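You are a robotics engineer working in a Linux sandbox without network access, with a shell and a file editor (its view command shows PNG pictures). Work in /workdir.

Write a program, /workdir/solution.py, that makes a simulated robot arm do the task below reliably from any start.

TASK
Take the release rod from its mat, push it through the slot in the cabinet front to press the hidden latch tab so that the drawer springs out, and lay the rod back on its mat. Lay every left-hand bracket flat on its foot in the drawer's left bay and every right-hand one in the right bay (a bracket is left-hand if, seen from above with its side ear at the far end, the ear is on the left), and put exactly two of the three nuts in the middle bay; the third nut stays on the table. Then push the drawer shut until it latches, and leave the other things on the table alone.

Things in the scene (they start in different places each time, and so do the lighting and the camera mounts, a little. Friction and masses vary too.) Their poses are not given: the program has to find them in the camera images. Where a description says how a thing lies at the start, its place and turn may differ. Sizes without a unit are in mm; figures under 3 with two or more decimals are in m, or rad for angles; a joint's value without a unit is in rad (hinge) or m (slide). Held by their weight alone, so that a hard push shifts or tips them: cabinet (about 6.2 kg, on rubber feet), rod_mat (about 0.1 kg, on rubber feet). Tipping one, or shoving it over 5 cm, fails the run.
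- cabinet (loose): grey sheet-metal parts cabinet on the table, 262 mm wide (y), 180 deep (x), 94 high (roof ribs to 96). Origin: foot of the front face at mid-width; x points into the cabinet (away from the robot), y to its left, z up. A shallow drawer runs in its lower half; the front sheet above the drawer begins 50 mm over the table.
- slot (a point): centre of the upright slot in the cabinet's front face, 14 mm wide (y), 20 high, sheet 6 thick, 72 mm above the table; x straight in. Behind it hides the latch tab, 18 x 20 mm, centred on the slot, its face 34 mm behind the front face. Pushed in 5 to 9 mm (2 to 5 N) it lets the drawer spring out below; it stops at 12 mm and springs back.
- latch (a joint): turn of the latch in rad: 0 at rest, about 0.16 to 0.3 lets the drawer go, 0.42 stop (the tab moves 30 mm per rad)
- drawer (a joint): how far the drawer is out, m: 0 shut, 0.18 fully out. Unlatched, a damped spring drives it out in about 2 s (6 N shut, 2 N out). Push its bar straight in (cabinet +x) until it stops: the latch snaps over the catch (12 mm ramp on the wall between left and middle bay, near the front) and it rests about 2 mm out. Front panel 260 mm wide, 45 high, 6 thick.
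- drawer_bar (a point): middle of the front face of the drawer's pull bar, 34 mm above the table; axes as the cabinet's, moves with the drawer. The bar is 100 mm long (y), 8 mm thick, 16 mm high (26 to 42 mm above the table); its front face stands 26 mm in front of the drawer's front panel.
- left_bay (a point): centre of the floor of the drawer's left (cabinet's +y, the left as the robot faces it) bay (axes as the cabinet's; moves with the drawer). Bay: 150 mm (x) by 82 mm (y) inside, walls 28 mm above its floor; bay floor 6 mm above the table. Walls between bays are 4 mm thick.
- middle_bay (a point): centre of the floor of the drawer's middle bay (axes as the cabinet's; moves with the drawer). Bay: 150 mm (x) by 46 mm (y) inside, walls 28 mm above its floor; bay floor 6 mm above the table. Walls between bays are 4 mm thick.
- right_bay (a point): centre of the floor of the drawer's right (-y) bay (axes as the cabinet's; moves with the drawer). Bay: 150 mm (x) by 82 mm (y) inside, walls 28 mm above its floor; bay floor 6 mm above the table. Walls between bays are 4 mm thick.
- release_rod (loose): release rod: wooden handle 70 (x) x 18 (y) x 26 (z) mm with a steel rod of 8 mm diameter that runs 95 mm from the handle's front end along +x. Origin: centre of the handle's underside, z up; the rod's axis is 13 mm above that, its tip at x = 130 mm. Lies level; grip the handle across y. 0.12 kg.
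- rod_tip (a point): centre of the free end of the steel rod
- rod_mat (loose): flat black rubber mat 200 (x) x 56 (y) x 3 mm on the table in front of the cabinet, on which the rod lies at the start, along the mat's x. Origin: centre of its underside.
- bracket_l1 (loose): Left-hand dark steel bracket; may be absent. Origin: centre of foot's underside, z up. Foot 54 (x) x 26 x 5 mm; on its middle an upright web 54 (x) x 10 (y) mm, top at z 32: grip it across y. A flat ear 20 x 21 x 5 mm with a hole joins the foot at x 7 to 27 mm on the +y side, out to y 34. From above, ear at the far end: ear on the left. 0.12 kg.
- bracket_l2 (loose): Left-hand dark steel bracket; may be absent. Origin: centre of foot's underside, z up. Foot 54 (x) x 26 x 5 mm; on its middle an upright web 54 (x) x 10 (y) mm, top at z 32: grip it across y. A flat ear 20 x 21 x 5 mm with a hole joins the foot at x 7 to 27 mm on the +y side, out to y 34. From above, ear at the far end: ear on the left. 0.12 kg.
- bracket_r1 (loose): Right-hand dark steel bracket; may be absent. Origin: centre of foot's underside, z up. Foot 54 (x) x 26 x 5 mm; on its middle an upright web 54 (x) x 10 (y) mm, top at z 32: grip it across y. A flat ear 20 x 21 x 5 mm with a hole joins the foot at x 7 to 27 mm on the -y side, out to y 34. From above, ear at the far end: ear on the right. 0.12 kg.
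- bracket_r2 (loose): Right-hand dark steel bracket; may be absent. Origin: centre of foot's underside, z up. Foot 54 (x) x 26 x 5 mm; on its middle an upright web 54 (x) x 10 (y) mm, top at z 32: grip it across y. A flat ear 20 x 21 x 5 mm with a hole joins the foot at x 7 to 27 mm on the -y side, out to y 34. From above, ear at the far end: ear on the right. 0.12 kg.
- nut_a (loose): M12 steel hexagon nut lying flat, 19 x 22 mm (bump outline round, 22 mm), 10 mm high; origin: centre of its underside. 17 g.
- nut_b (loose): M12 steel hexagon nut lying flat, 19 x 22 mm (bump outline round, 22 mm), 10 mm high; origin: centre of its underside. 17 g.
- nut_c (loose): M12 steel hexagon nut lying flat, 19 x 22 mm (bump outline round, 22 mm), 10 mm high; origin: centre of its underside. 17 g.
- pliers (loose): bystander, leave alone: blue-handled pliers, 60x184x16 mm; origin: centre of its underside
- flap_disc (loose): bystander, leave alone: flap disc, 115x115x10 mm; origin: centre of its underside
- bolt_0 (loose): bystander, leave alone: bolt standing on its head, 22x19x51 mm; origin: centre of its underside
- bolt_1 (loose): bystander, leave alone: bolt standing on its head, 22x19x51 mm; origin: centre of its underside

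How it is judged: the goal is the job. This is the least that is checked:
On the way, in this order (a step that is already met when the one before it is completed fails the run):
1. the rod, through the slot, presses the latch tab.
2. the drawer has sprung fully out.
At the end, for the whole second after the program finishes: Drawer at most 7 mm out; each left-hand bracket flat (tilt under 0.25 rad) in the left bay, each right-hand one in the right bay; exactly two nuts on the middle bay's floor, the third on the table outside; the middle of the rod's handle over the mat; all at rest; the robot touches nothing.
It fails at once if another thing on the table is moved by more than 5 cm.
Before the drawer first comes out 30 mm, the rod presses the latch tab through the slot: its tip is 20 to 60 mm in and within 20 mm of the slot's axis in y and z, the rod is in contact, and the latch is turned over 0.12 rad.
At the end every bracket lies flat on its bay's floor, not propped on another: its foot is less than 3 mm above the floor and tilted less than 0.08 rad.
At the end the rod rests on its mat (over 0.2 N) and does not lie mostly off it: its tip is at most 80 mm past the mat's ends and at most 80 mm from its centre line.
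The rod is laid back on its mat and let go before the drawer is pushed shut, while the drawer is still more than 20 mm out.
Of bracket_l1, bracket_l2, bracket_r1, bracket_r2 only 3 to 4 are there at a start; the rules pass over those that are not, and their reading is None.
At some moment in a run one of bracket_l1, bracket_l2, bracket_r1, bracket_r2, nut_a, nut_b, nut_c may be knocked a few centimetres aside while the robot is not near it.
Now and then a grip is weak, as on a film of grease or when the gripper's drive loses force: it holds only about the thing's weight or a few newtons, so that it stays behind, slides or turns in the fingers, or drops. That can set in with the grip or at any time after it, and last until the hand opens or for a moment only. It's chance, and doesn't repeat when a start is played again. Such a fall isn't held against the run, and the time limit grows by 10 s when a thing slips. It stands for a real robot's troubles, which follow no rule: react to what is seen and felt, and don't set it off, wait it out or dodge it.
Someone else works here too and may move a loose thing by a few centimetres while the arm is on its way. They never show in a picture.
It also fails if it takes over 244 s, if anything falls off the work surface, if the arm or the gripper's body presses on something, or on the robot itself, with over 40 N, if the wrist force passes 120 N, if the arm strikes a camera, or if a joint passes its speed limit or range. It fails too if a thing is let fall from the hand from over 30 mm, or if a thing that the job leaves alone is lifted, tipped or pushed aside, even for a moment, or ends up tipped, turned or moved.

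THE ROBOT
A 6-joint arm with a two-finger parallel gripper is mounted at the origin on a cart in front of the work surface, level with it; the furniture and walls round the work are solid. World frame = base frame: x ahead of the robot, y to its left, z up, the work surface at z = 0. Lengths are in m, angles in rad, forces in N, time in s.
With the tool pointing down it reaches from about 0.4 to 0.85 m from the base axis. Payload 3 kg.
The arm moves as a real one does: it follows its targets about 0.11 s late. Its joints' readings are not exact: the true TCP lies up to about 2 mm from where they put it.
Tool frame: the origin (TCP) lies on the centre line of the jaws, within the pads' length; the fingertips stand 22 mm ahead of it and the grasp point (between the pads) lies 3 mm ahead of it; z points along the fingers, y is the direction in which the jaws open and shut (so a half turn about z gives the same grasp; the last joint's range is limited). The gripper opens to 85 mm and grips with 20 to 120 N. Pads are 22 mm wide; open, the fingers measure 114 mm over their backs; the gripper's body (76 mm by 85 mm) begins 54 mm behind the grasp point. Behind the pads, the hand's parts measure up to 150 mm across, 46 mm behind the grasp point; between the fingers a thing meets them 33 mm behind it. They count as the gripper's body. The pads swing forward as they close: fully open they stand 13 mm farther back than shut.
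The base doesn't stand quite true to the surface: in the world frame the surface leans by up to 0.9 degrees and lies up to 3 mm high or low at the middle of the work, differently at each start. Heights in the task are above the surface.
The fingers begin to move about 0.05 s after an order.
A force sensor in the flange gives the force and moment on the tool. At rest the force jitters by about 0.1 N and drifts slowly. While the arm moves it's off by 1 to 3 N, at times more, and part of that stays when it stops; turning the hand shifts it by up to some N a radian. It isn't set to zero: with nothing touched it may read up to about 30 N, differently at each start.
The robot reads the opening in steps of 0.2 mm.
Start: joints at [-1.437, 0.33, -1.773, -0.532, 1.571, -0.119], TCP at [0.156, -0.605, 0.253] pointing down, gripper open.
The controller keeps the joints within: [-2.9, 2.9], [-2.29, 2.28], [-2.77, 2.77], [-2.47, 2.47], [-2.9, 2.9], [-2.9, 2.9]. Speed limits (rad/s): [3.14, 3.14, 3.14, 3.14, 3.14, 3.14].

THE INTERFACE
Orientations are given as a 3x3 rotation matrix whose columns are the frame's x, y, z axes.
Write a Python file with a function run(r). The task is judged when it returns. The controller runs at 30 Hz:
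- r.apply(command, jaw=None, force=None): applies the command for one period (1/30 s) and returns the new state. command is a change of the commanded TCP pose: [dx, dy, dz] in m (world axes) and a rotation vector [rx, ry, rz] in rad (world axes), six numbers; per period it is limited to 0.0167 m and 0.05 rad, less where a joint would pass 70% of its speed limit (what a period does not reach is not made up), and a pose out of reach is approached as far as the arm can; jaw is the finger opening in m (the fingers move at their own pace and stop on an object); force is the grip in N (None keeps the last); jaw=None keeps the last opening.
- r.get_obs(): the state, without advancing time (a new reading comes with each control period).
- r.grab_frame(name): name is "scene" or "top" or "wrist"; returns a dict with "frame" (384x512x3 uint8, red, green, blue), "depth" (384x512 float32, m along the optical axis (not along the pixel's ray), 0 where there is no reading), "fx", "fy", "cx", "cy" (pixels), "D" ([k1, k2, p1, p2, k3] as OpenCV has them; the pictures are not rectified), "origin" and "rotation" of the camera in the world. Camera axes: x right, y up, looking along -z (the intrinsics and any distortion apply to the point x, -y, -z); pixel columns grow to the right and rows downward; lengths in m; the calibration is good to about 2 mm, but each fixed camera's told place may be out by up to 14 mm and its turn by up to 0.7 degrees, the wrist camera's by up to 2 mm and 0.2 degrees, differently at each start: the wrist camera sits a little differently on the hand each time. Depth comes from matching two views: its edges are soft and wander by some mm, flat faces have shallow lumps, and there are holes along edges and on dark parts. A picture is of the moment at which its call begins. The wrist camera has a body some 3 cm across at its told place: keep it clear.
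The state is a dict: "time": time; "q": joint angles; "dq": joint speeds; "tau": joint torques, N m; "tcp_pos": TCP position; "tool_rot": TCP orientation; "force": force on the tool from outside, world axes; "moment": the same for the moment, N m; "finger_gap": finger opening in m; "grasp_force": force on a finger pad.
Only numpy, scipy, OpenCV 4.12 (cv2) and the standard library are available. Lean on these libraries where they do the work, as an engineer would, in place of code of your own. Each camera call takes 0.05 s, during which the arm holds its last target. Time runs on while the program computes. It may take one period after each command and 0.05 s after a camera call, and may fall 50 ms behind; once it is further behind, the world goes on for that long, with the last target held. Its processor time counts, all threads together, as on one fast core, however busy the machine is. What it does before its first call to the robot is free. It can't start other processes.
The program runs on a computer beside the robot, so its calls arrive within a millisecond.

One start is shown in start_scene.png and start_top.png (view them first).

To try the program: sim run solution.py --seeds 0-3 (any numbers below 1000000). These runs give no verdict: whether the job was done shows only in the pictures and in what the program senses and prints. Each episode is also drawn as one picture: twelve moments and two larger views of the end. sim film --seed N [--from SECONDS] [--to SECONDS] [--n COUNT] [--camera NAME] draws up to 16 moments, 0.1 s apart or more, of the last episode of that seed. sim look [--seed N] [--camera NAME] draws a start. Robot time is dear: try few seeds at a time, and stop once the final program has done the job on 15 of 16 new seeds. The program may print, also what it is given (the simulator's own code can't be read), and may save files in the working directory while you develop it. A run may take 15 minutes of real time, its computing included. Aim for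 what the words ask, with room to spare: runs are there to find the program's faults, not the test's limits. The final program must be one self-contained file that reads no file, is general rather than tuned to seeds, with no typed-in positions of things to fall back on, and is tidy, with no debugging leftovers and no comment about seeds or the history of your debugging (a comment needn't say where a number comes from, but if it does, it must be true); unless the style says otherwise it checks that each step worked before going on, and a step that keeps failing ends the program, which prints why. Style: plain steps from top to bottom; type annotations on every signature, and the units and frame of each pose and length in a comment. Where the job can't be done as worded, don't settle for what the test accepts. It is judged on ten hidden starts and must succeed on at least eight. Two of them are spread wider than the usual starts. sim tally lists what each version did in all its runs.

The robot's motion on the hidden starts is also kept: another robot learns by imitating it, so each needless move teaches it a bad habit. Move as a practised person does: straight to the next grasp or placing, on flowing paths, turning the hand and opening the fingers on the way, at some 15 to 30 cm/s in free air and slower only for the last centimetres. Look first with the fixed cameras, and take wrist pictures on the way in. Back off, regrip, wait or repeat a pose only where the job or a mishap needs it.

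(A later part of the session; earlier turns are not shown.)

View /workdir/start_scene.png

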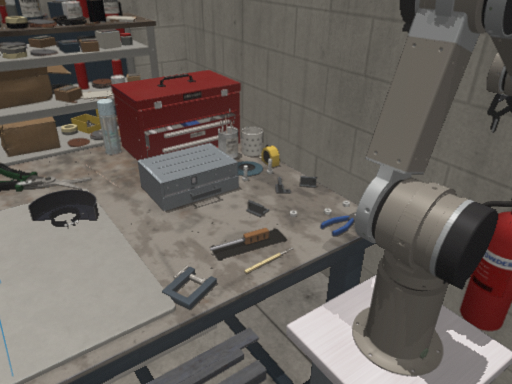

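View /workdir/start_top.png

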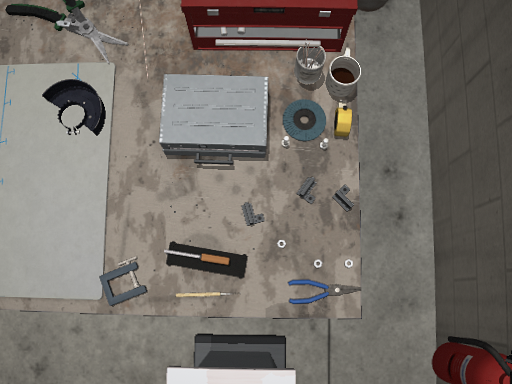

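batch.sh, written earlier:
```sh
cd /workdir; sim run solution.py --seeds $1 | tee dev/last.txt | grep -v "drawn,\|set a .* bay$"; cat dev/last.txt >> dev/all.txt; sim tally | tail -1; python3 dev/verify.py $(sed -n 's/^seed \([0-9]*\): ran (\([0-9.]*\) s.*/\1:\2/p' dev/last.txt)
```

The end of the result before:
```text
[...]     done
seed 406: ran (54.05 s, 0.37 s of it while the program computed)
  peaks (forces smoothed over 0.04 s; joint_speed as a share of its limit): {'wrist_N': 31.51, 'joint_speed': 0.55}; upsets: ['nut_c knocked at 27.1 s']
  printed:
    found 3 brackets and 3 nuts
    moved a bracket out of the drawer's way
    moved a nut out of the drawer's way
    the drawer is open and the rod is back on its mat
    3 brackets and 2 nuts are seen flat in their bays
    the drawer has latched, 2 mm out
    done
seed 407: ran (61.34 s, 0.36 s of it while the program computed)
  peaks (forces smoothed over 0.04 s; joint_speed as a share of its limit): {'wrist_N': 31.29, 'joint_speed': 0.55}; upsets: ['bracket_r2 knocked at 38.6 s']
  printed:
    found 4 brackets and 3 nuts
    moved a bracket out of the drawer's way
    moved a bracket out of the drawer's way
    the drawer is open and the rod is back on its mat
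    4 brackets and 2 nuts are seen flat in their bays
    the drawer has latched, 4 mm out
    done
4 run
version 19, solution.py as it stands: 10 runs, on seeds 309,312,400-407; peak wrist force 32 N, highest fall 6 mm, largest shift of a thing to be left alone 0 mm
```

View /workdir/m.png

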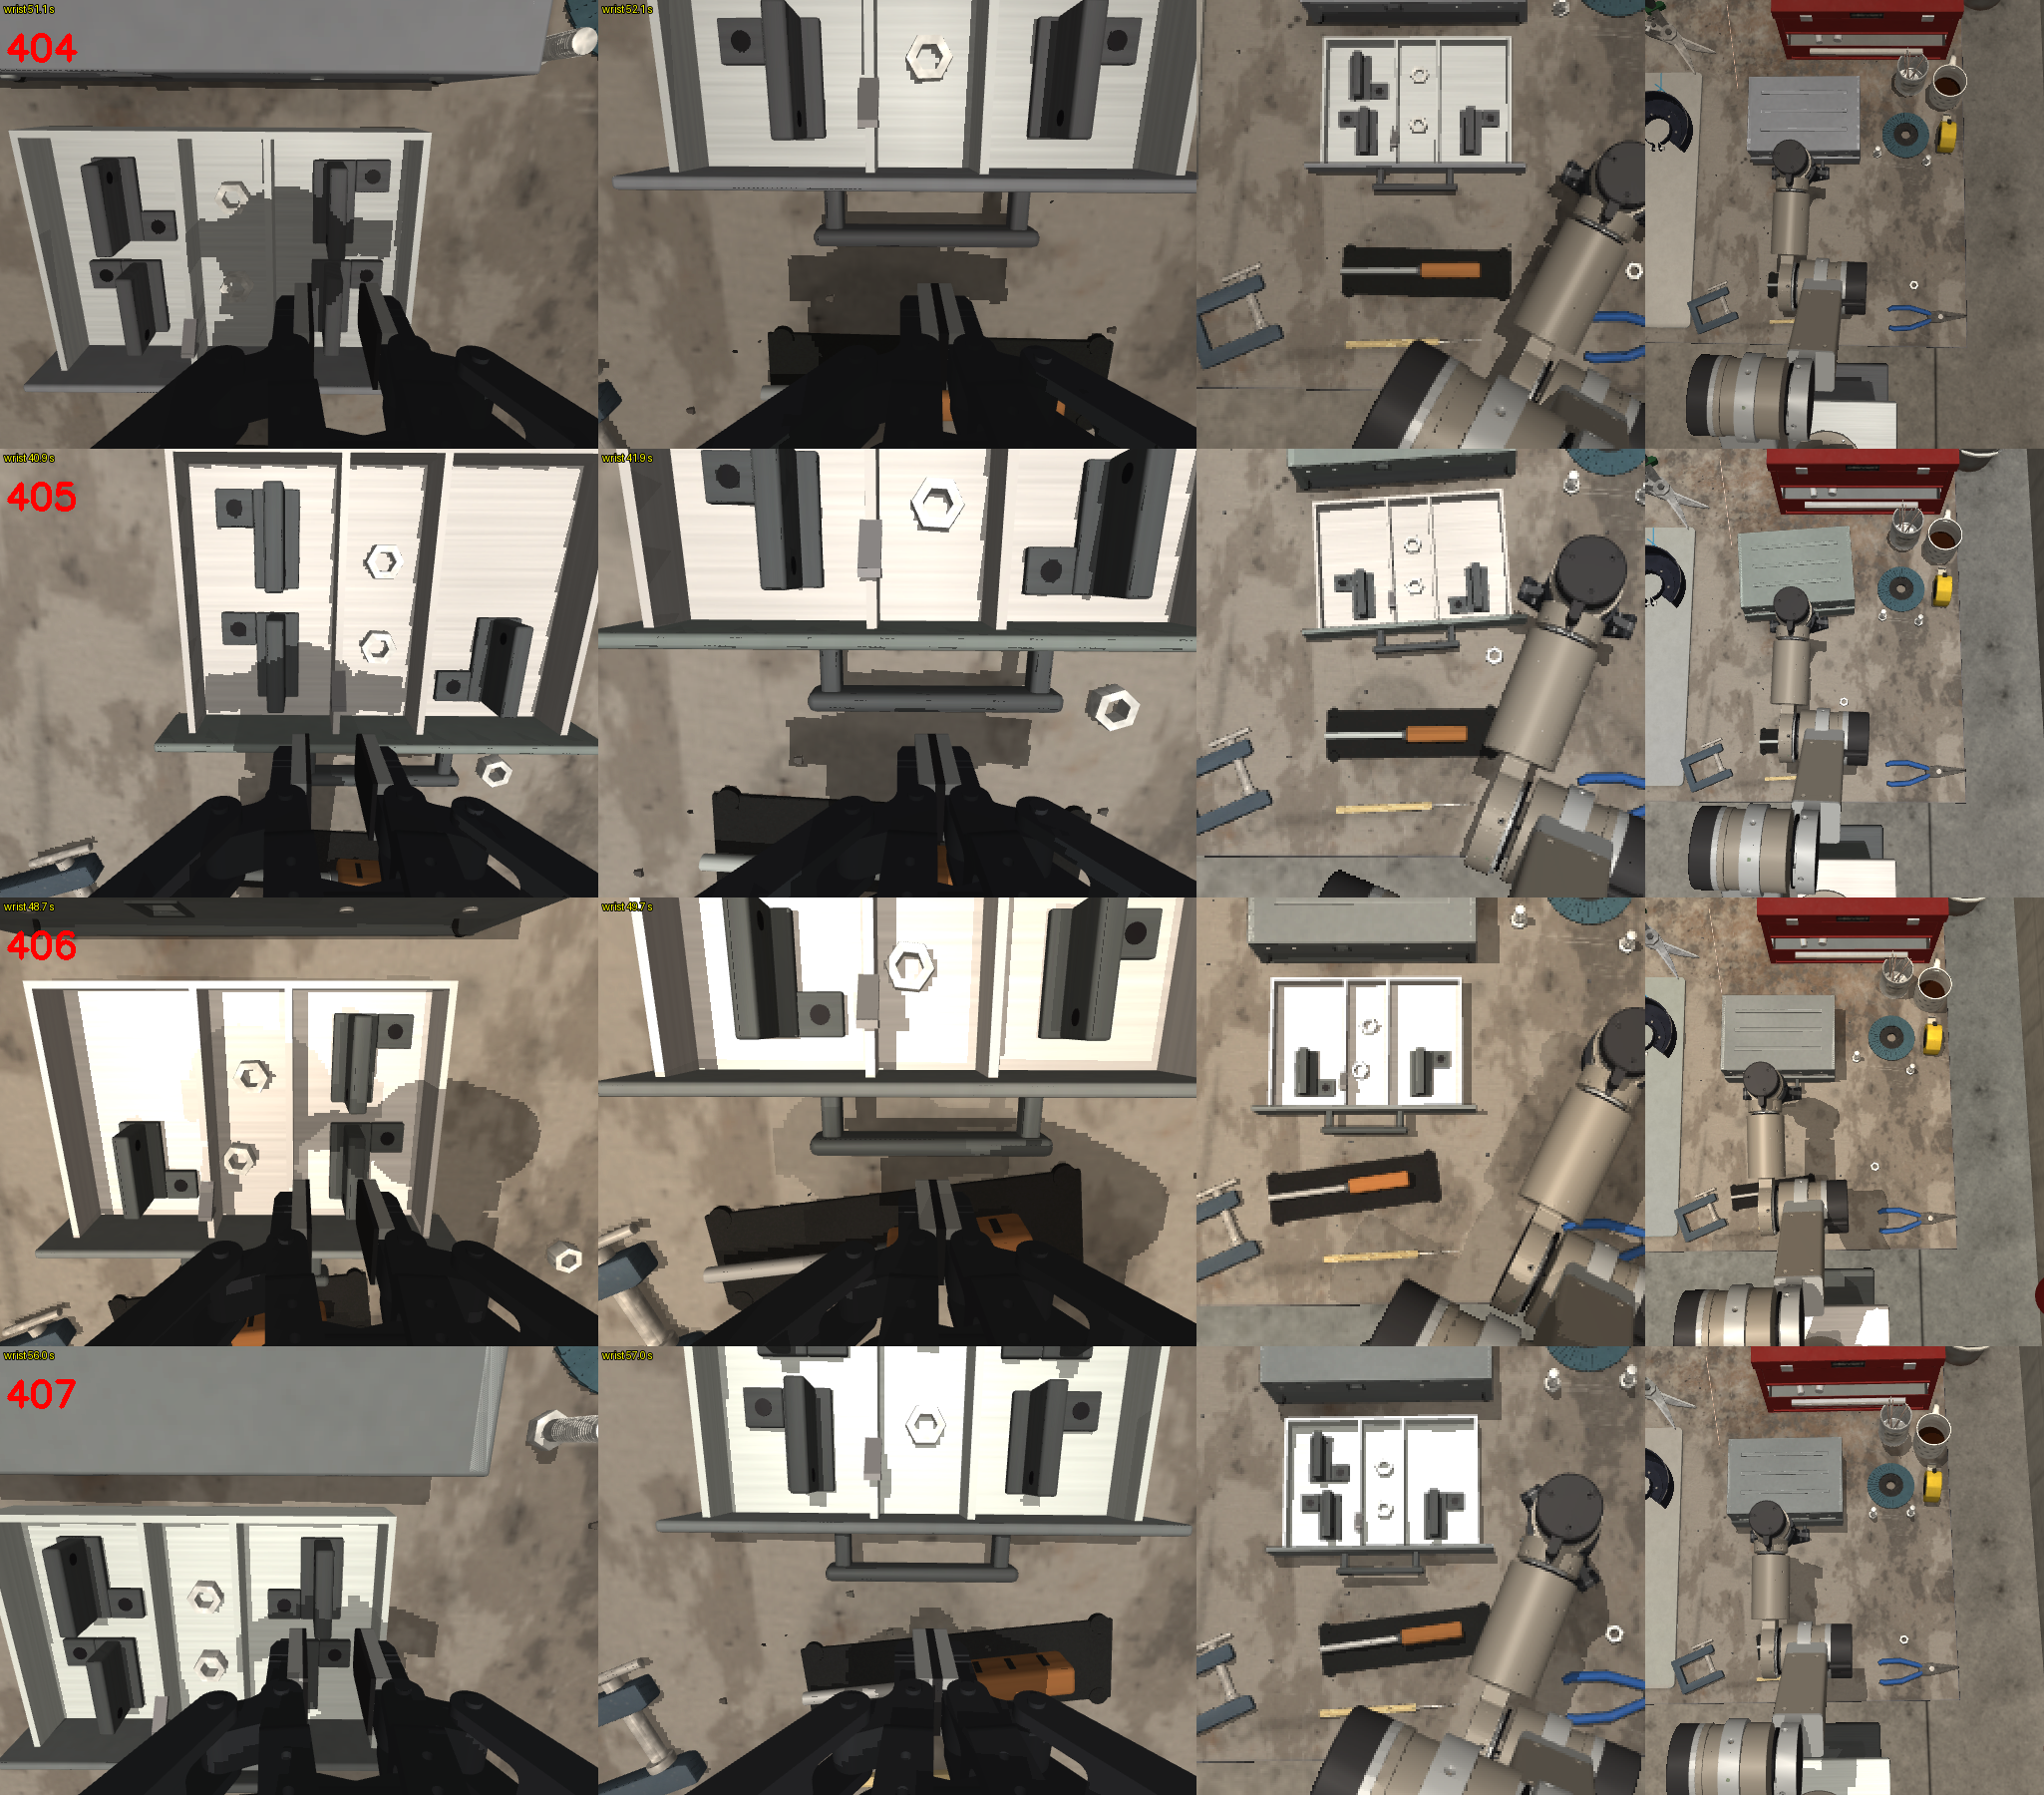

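```bash
cd /workdir && md5sum solution.py && cat dev/final.md5 && bash dev/batch.sh 408-411
```

```text
5fda7fd0e7a41b48315b33a036d39200  solution.py
5fda7fd0e7a41b48315b33a036d39200  solution.py
seed 408: ran (51.75 s, 0.22 s of it while the program computed)
  peaks (forces smoothed over 0.04 s; joint_speed as a share of its limit): {'wrist_N': 25.07, 'joint_speed': 0.53}; upsets: ['cabinet was moved 26 mm at 3.1 s', 'bracket_r1 knocked at 30.5 s']
  printed:
    found 3 brackets and 3 nuts
    moved a nut out of the drawer's way
    the drawer is open and the rod is back on its mat
    3 brackets and 2 nuts are seen flat in their bays
    the drawer has latched, 4 mm out
    done
seed 409: ran (48.58 s, 0.23 s of it while the program computed)
  peaks (forces smoothed over 0.04 s; joint_speed as a share of its limit): {'wrist_N': 27.53, 'joint_speed': 0.55}
  printed:
    found 3 brackets and 3 nuts
    moved a bracket out of the drawer's way
    the drawer is open and the rod is back on its mat
    3 brackets and 2 nuts are seen flat in their bays
    the drawer has latched, 2 mm out
    done
seed 410: ran (46.39 s, 0.26 s of it while the program computed)
  peaks (forces smoothed over 0.04 s; joint_speed as a share of its limit): {'wrist_N': 25.62, 'joint_speed': 0.59}
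  printed:
    found 3 brackets and 3 nuts
    the drawer is open and the rod is back on its mat
    3 brackets and 2 nuts are seen flat in their bays
    the drawer has latched, 2 mm out
    done
seed 411: ran (53.48 s, 0.34 s of it while the program computed)
  peaks (forces smoothed over 0.04 s; joint_speed as a share of its limit): {'wrist_N': 28.14, 'joint_speed': 0.57}; upsets: ['cabinet was moved 29 mm at 6.7 s', 'bracket_r2 knocked at 17.3 s']
  printed:
    found 4 brackets and 3 nuts
    the drawer is open and the rod is back on its mat
    4 brackets and 2 nuts are seen flat in their bays
    the drawer has latched, 2 mm out
    done
4 run
version 19, solution.py as it stands: 14 runs, on seeds 309,312,400-411; peak wrist force 32 N, highest fall 6 mm, largest shift of a thing to be left alone 0 mm
```

View /workdir/m.png

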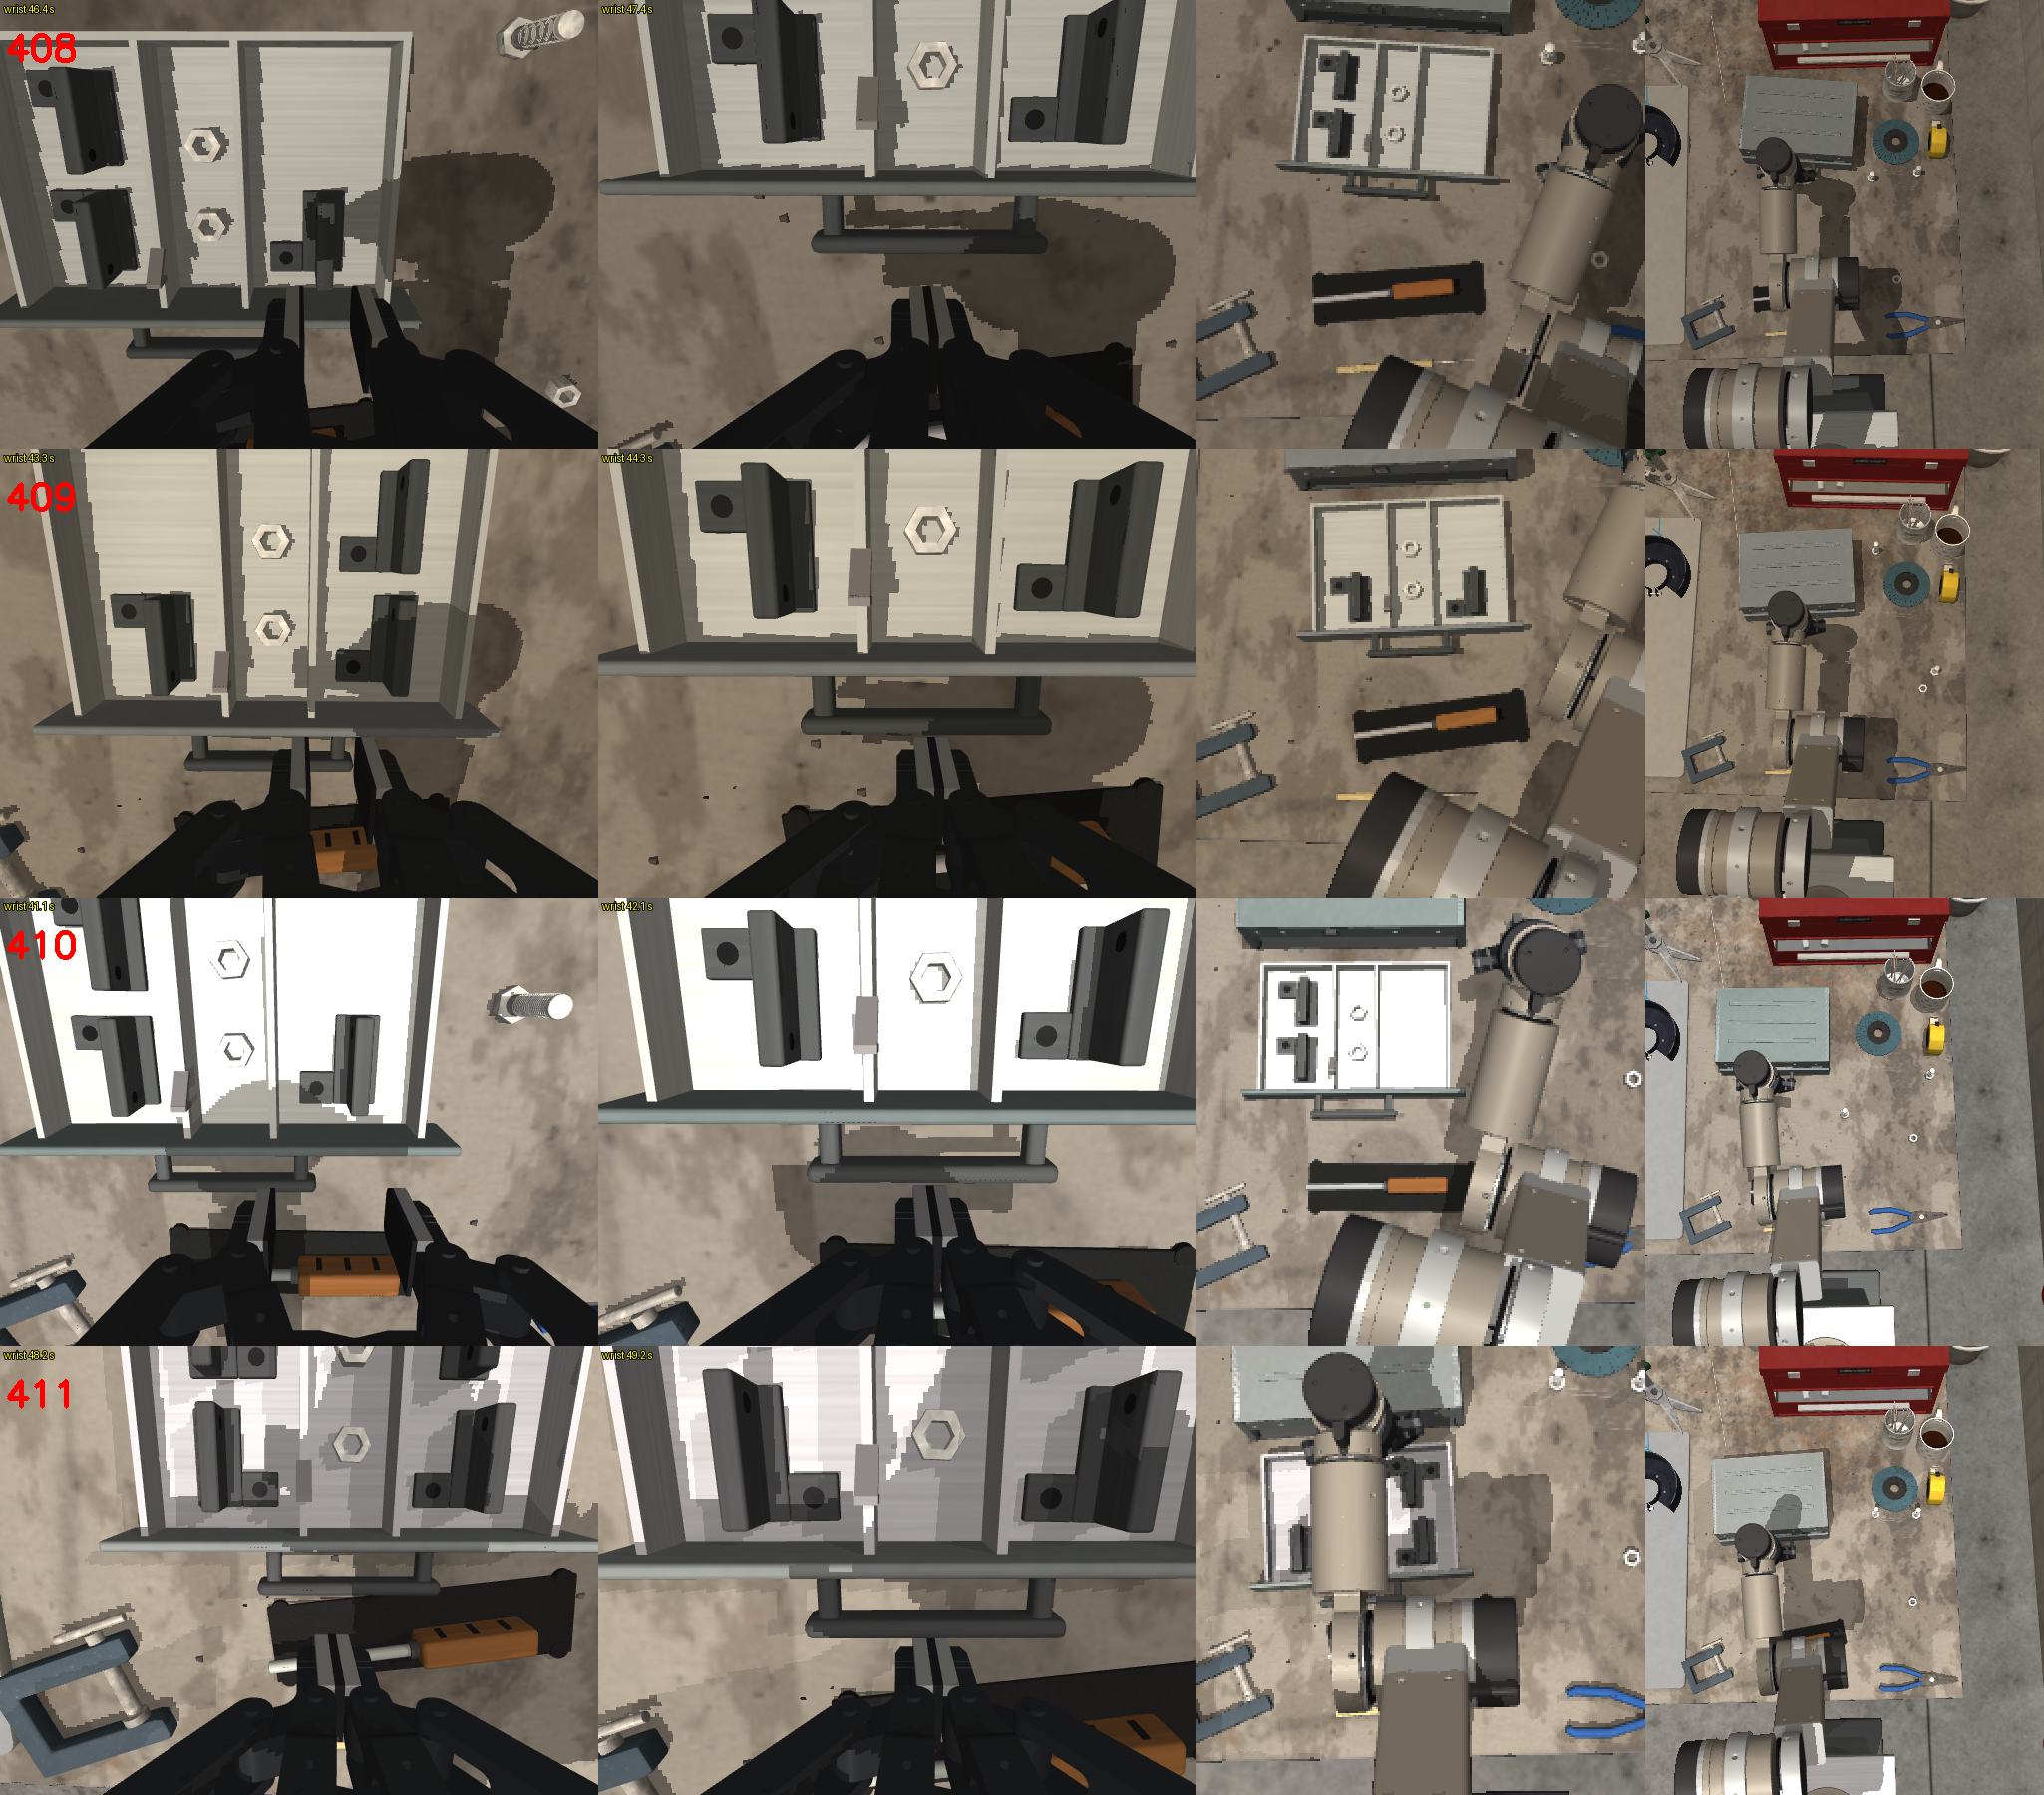

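```bash
cd /workdir && bash dev/batch.sh 412-415
```

```text
seed 412: ran (49.49 s, 0.26 s of it while the program computed)
  peaks (forces smoothed over 0.04 s; joint_speed as a share of its limit): {'wrist_N': 25.94, 'joint_speed': 0.56}; upsets: ['nut_c knocked at 12.3 s']
  printed:
    found 3 brackets and 3 nuts
    moved a bracket out of the drawer's way
    the drawer is open and the rod is back on its mat
    stowing a nut: it isn't where it was
    3 brackets and 2 nuts are seen flat in their bays
    the drawer has latched, 2 mm out
    done
seed 413: ran (63.54 s, 0.28 s of it while the program computed)
  peaks (forces smoothed over 0.04 s; joint_speed as a share of its limit): {'wrist_N': 23.33, 'joint_speed': 0.54}; upsets: ['cabinet was moved 29 mm at 3.9 s']
  printed:
    found 4 brackets and 3 nuts
    moved a bracket out of the drawer's way
    moved a nut out of the drawer's way
    the drawer is open and the rod is back on its mat
    stowing a nut: it slipped out of the fingers
    4 brackets and 2 nuts are seen flat in their bays
    the drawer has latched, 1 mm out
    done
seed 414: ran (58.68 s, 0.28 s of it while the program computed)
  peaks (forces smoothed over 0.04 s; joint_speed as a share of its limit): {'wrist_N': 31.5, 'joint_speed': 0.53}; upsets: ['bracket_l2 knocked at 34.2 s']
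  printed:
    found 4 brackets and 3 nuts
    handling the rod: it slipped out of the fingers
    handling the rod: it slipped out of the fingers
    the drawer is open and the rod is back on its mat
    4 brackets and 2 nuts are seen flat in their bays
    the drawer has latched, 2 mm out
    done
seed 415: ran (51.33 s, 0.28 s of it while the program computed)
  peaks (forces smoothed over 0.04 s; joint_speed as a share of its limit): {'wrist_N': 30.01, 'joint_speed': 0.54}; upsets: ['nut_c knocked at 28.8 s']
  printed:
    found 3 brackets and 3 nuts
    moved a nut out of the drawer's way
    the drawer is open and the rod is back on its mat
    3 brackets and 2 nuts are seen flat in their bays
    the drawer has latched, 3 mm out
    done
4 run
version 19, solution.py as it stands: 18 runs, on seeds 309,312,400-415; peak wrist force 32 N, highest fall 6 mm, largest shift of a thing to be left alone 0 mm
```

View /workdir/m.png

```bash
cd /workdir && sim tally; md5sum solution.py; cat dev/batch.sh; cat dev/diff.py
```

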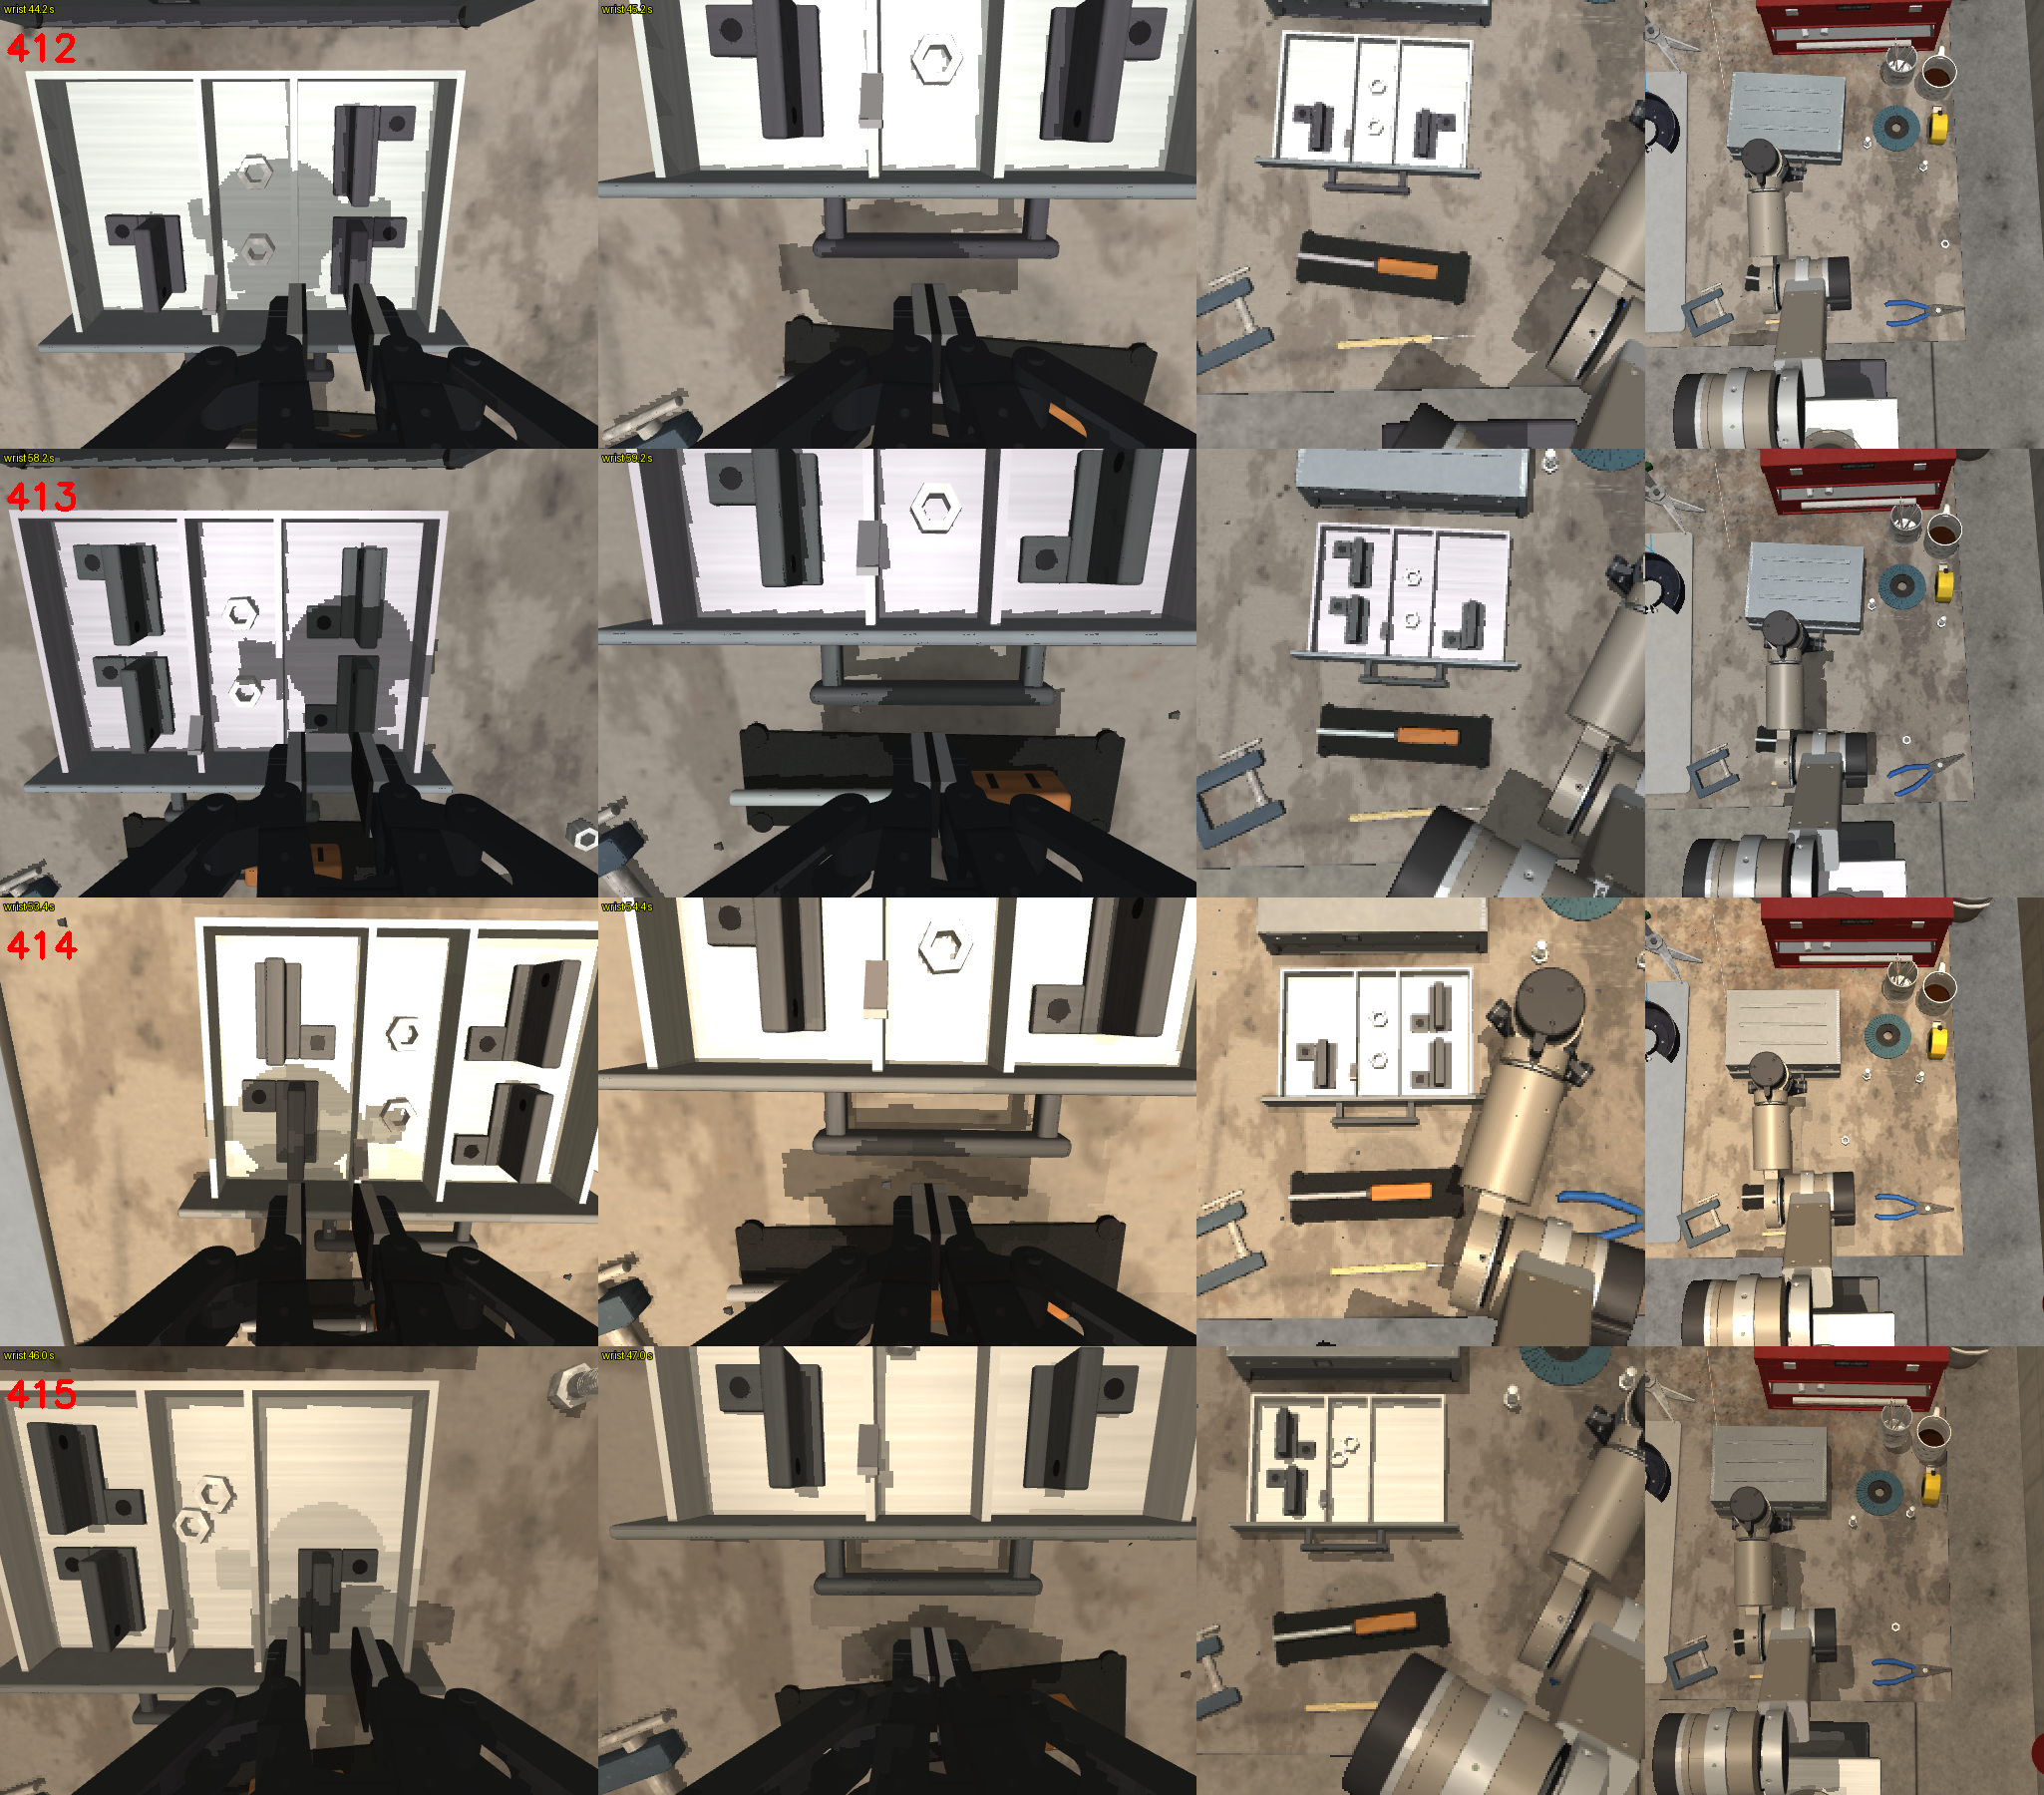

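```text
versions 1-8: 15 runs
version 9, dev/rec.py: 2 runs, on seeds 8-9; peak wrist force 41 N, highest fall 26 mm, largest shift of a thing to be left alone 0 mm
version 10, dev/rec.py: 4 runs, on seeds 9-12; peak wrist force 29 N, highest fall 0 mm, largest shift of a thing to be left alone 10 mm
version 11, solution.py: 8 runs, on seeds 100-107; peak wrist force 48 N, highest fall 5 mm, largest shift of a thing to be left alone 3 mm
version 12, dev/rec.py: 2 runs, on seeds 105-106; peak wrist force 46 N, highest fall 5 mm, largest shift of a thing to be left alone 0 mm
version 13, dev/rec.py: 1 runs, on seeds 106; peak wrist force 30 N, highest fall 0 mm, largest shift of a thing to be left alone 0 mm
version 14, dev/rec.py: 1 runs, on seeds 101; peak wrist force 44 N, highest fall 0 mm, largest shift of a thing to be left alone 0 mm
version 15, solution.py: 8 runs, on seeds 200-207; peak wrist force 33 N, highest fall 727 mm, largest shift of a thing to be left alone 0 mm
version 16, solution.py: 2 runs, on seeds 206-207; peak wrist force 31 N, highest fall 0 mm, largest shift of a thing to be left alone 0 mm
version 17, solution.py: 16 runs, on seeds 300-315; peak wrist force 45 N, highest fall 1 mm, largest shift of a thing to be left alone 14 mm
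version 18, dev/rec.py: 1 runs, on seeds 312; peak wrist force 7 N, highest fall 0 mm, largest shift of a thing to be left alone 0 mm
version 19, solution.py as it stands: 18 runs, on seeds 309,312,400-415; peak wrist force 32 N, highest fall 6 mm, largest shift of a thing to be left alone 0 mm
version 20, dev/rec.py: 1 runs, on seeds 8; peak wrist force 23 N, highest fall 17 mm, largest shift of a thing to be left alone 0 mm
5fda7fd0e7a41b48315b33a036d39200  solution.py
cd /workdir; sim run solution.py --seeds $1 | tee dev/last.txt | grep -v "drawn,\|set a .* bay$"; cat dev/last.txt >> dev/all.txt; sim tally | grep "as it stands"; python3 dev/verify.py $(sed -n 's/^seed \([0-9]*\): ran (\([0-9.]*\) s.*/\1:\2/p' dev/last.txt)
import sys,subprocess,cv2,numpy as np
rows=[]
for a in sys.argv[1:]:
    seed,t0,t1=a.split(':')
    out=subprocess.run(f'sim film --seed {seed} --from {t0} --to {t1} --n 2 --camera top',shell=True,capture_output=True,text=True).stdout
    im=cv2.imread(out.split('picture:')[1].split()[0]);A,B=im[:,:600],im[:,600:]
    c=lambda x:cv2.resize(x[60:380,260:460],None,fx=2.5,fy=2.5,interpolation=cv2.INTER_NEAREST)
    row=np.hstack([c(A),c(B),c(np.clip(cv2.absdiff(A,B).astype(int)*3,0,255).astype(np.uint8))]);cv2.putText(row,a,(5,40),0,1,(0,0,255),2);rows.append(row)
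cv2.imwrite('m.png',np.vstack(rows))
```

```bash
cd /workdir && sim film --seed 414 --from 2 --to 17 --n 16 --camera wrist; awk '/^seed 40[0-9]|^seed 41[0-5]/{p=1} p' dev/all.txt | grep -v "drawn,\|set a .* bay$\|printed:\|found \|is open\|seen flat\|  done" | tail -80
```

```text
picture: /workdir/pics/part_107_414.png
seed 400: ran (51.83 s, 0.23 s of it while the program computed)
  peaks (forces smoothed over 0.04 s; joint_speed as a share of its limit): {'wrist_N': 27.99, 'joint_speed': 0.58}; upsets: ['bracket_r1 knocked at 50.3 s']
    the drawer has latched, 2 mm out
seed 401: ran (44.48 s, 0.28 s of it while the program computed)
  peaks (forces smoothed over 0.04 s; joint_speed as a share of its limit): {'wrist_N': 31.95, 'joint_speed': 0.53}; upsets: ['cabinet was moved 19 mm at 6.8 s']
    the drawer has latched, 2 mm out
seed 402: ran (57.34 s, 0.36 s of it while the program computed)
  peaks (forces smoothed over 0.04 s; joint_speed as a share of its limit): {'wrist_N': 29.87, 'joint_speed': 0.57}; upsets: ['cabinet was moved 20 mm at 5.0 s']
    stowing a nut: it slipped out of the fingers
    the drawer has latched, 2 mm out
seed 403: ran (53.36 s, 0.46 s of it while the program computed)
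  peaks (forces smoothed over 0.04 s; joint_speed as a share of its limit): {'wrist_N': 27.21, 'joint_speed': 0.55}; upsets: ['cabinet was moved 28 mm at 6.1 s', 'bracket_l2 knocked at 6.8 s']
    the drawer has latched, 1 mm out
4 run
seed 404: ran (56.45 s, 0.32 s of it while the program computed)
  peaks (forces smoothed over 0.04 s; joint_speed as a share of its limit): {'wrist_N': 25.83, 'joint_speed': 0.54}; upsets: ['cabinet was moved 27 mm at 3.7 s']
    moved a bracket out of the drawer's way
    the drawer has latched, 2 mm out
seed 405: ran (46.17 s, 0.33 s of it while the program computed)
  peaks (forces smoothed over 0.04 s; joint_speed as a share of its limit): {'wrist_N': 24.81, 'joint_speed': 0.54}
    the drawer has latched, 2 mm out
seed 406: ran (54.05 s, 0.37 s of it while the program computed)
  peaks (forces smoothed over 0.04 s; joint_speed as a share of its limit): {'wrist_N': 31.51, 'joint_speed': 0.55}; upsets: ['nut_c knocked at 27.1 s']
    moved a bracket out of the drawer's way
    moved a nut out of the drawer's way
    the drawer has latched, 2 mm out
seed 407: ran (61.34 s, 0.36 s of it while the program computed)
  peaks (forces smoothed over 0.04 s; joint_speed as a share of its limit): {'wrist_N': 31.29, 'joint_speed': 0.55}; upsets: ['bracket_r2 knocked at 38.6 s']
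    moved a bracket out of the drawer's way
    moved a bracket out of the drawer's way
    the drawer has latched, 4 mm out
4 run
seed 408: ran (51.75 s, 0.22 s of it while the program computed)
  peaks (forces smoothed over 0.04 s; joint_speed as a share of its limit): {'wrist_N': 25.07, 'joint_speed': 0.53}; upsets: ['cabinet was moved 26 mm at 3.1 s', 'bracket_r1 knocked at 30.5 s']
    moved a nut out of the drawer's way
    the drawer has latched, 4 mm out
seed 409: ran (48.58 s, 0.23 s of it while the program computed)
  peaks (forces smoothed over 0.04 s; joint_speed as a share of its limit): {'wrist_N': 27.53, 'joint_speed': 0.55}
    moved a bracket out of the drawer's way
    the drawer has latched, 2 mm out
seed 410: ran (46.39 s, 0.26 s of it while the program computed)
  peaks (forces smoothed over 0.04 s; joint_speed as a share of its limit): {'wrist_N': 25.62, 'joint_speed': 0.59}
    the drawer has latched, 2 mm out
seed 411: ran (53.48 s, 0.34 s of it while the program computed)
  peaks (forces smoothed over 0.04 s; joint_speed as a share of its limit): {'wrist_N': 28.14, 'joint_speed': 0.57}; upsets: ['cabinet was moved 29 mm at 6.7 s', 'bracket_r2 knocked at 17.3 s']
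    the drawer has latched, 2 mm out
4 run
seed 412: ran (49.49 s, 0.26 s of it while the program computed)
  peaks (forces smoothed over 0.04 s; joint_speed as a share of its limit): {'wrist_N': 25.94, 'joint_speed': 0.56}; upsets: ['nut_c knocked at 12.3 s']
    moved a bracket out of the drawer's way
    stowing a nut: it isn't where it was
    the drawer has latched, 2 mm out
seed 413: ran (63.54 s, 0.28 s of it while the program computed)
  peaks (forces smoothed over 0.04 s; joint_speed as a share of its limit): {'wrist_N': 23.33, 'joint_speed': 0.54}; upsets: ['cabinet was moved 29 mm at 3.9 s']
    moved a bracket out of the drawer's way
    moved a nut out of the drawer's way
    stowing a nut: it slipped out of the fingers
    the drawer has latched, 1 mm out
seed 414: ran (58.68 s, 0.28 s of it while the program computed)
  peaks (forces smoothed over 0.04 s; joint_speed as a share of its limit): {'wrist_N': 31.5, 'joint_speed': 0.53}; upsets: ['bracket_l2 knocked at 34.2 s']
    handling the rod: it slipped out of the fingers
    handling the rod: it slipped out of the fingers
    the drawer has latched, 2 mm out
seed 415: ran (51.33 s, 0.28 s of it while the program computed)
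  peaks (forces smoothed over 0.04 s; joint_speed as a share of its limit): {'wrist_N': 30.01, 'joint_speed': 0.54}; upsets: ['nut_c knocked at 28.8 s']
    moved a nut out of the drawer's way
    the drawer has latched, 3 mm out
4 run
```

View /workdir/pics/part_107_414.png

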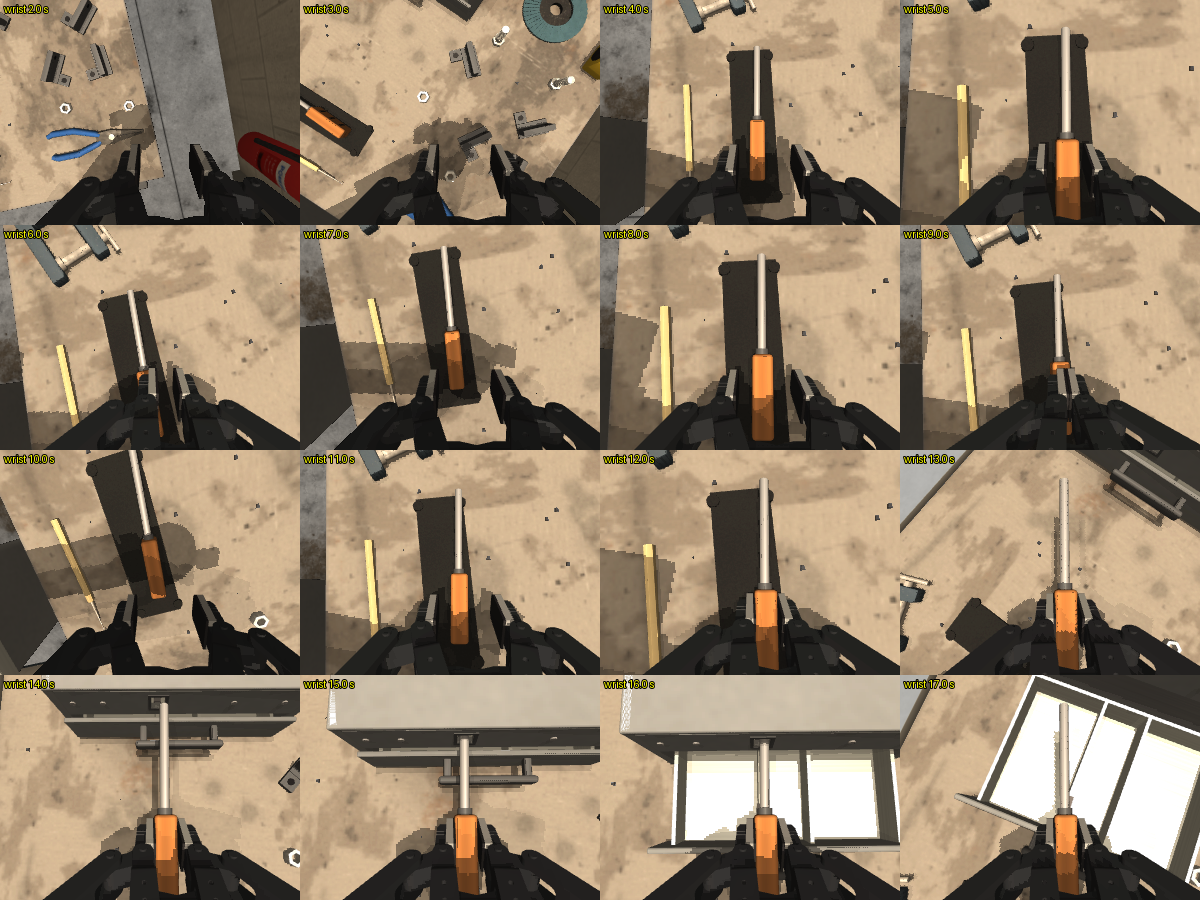

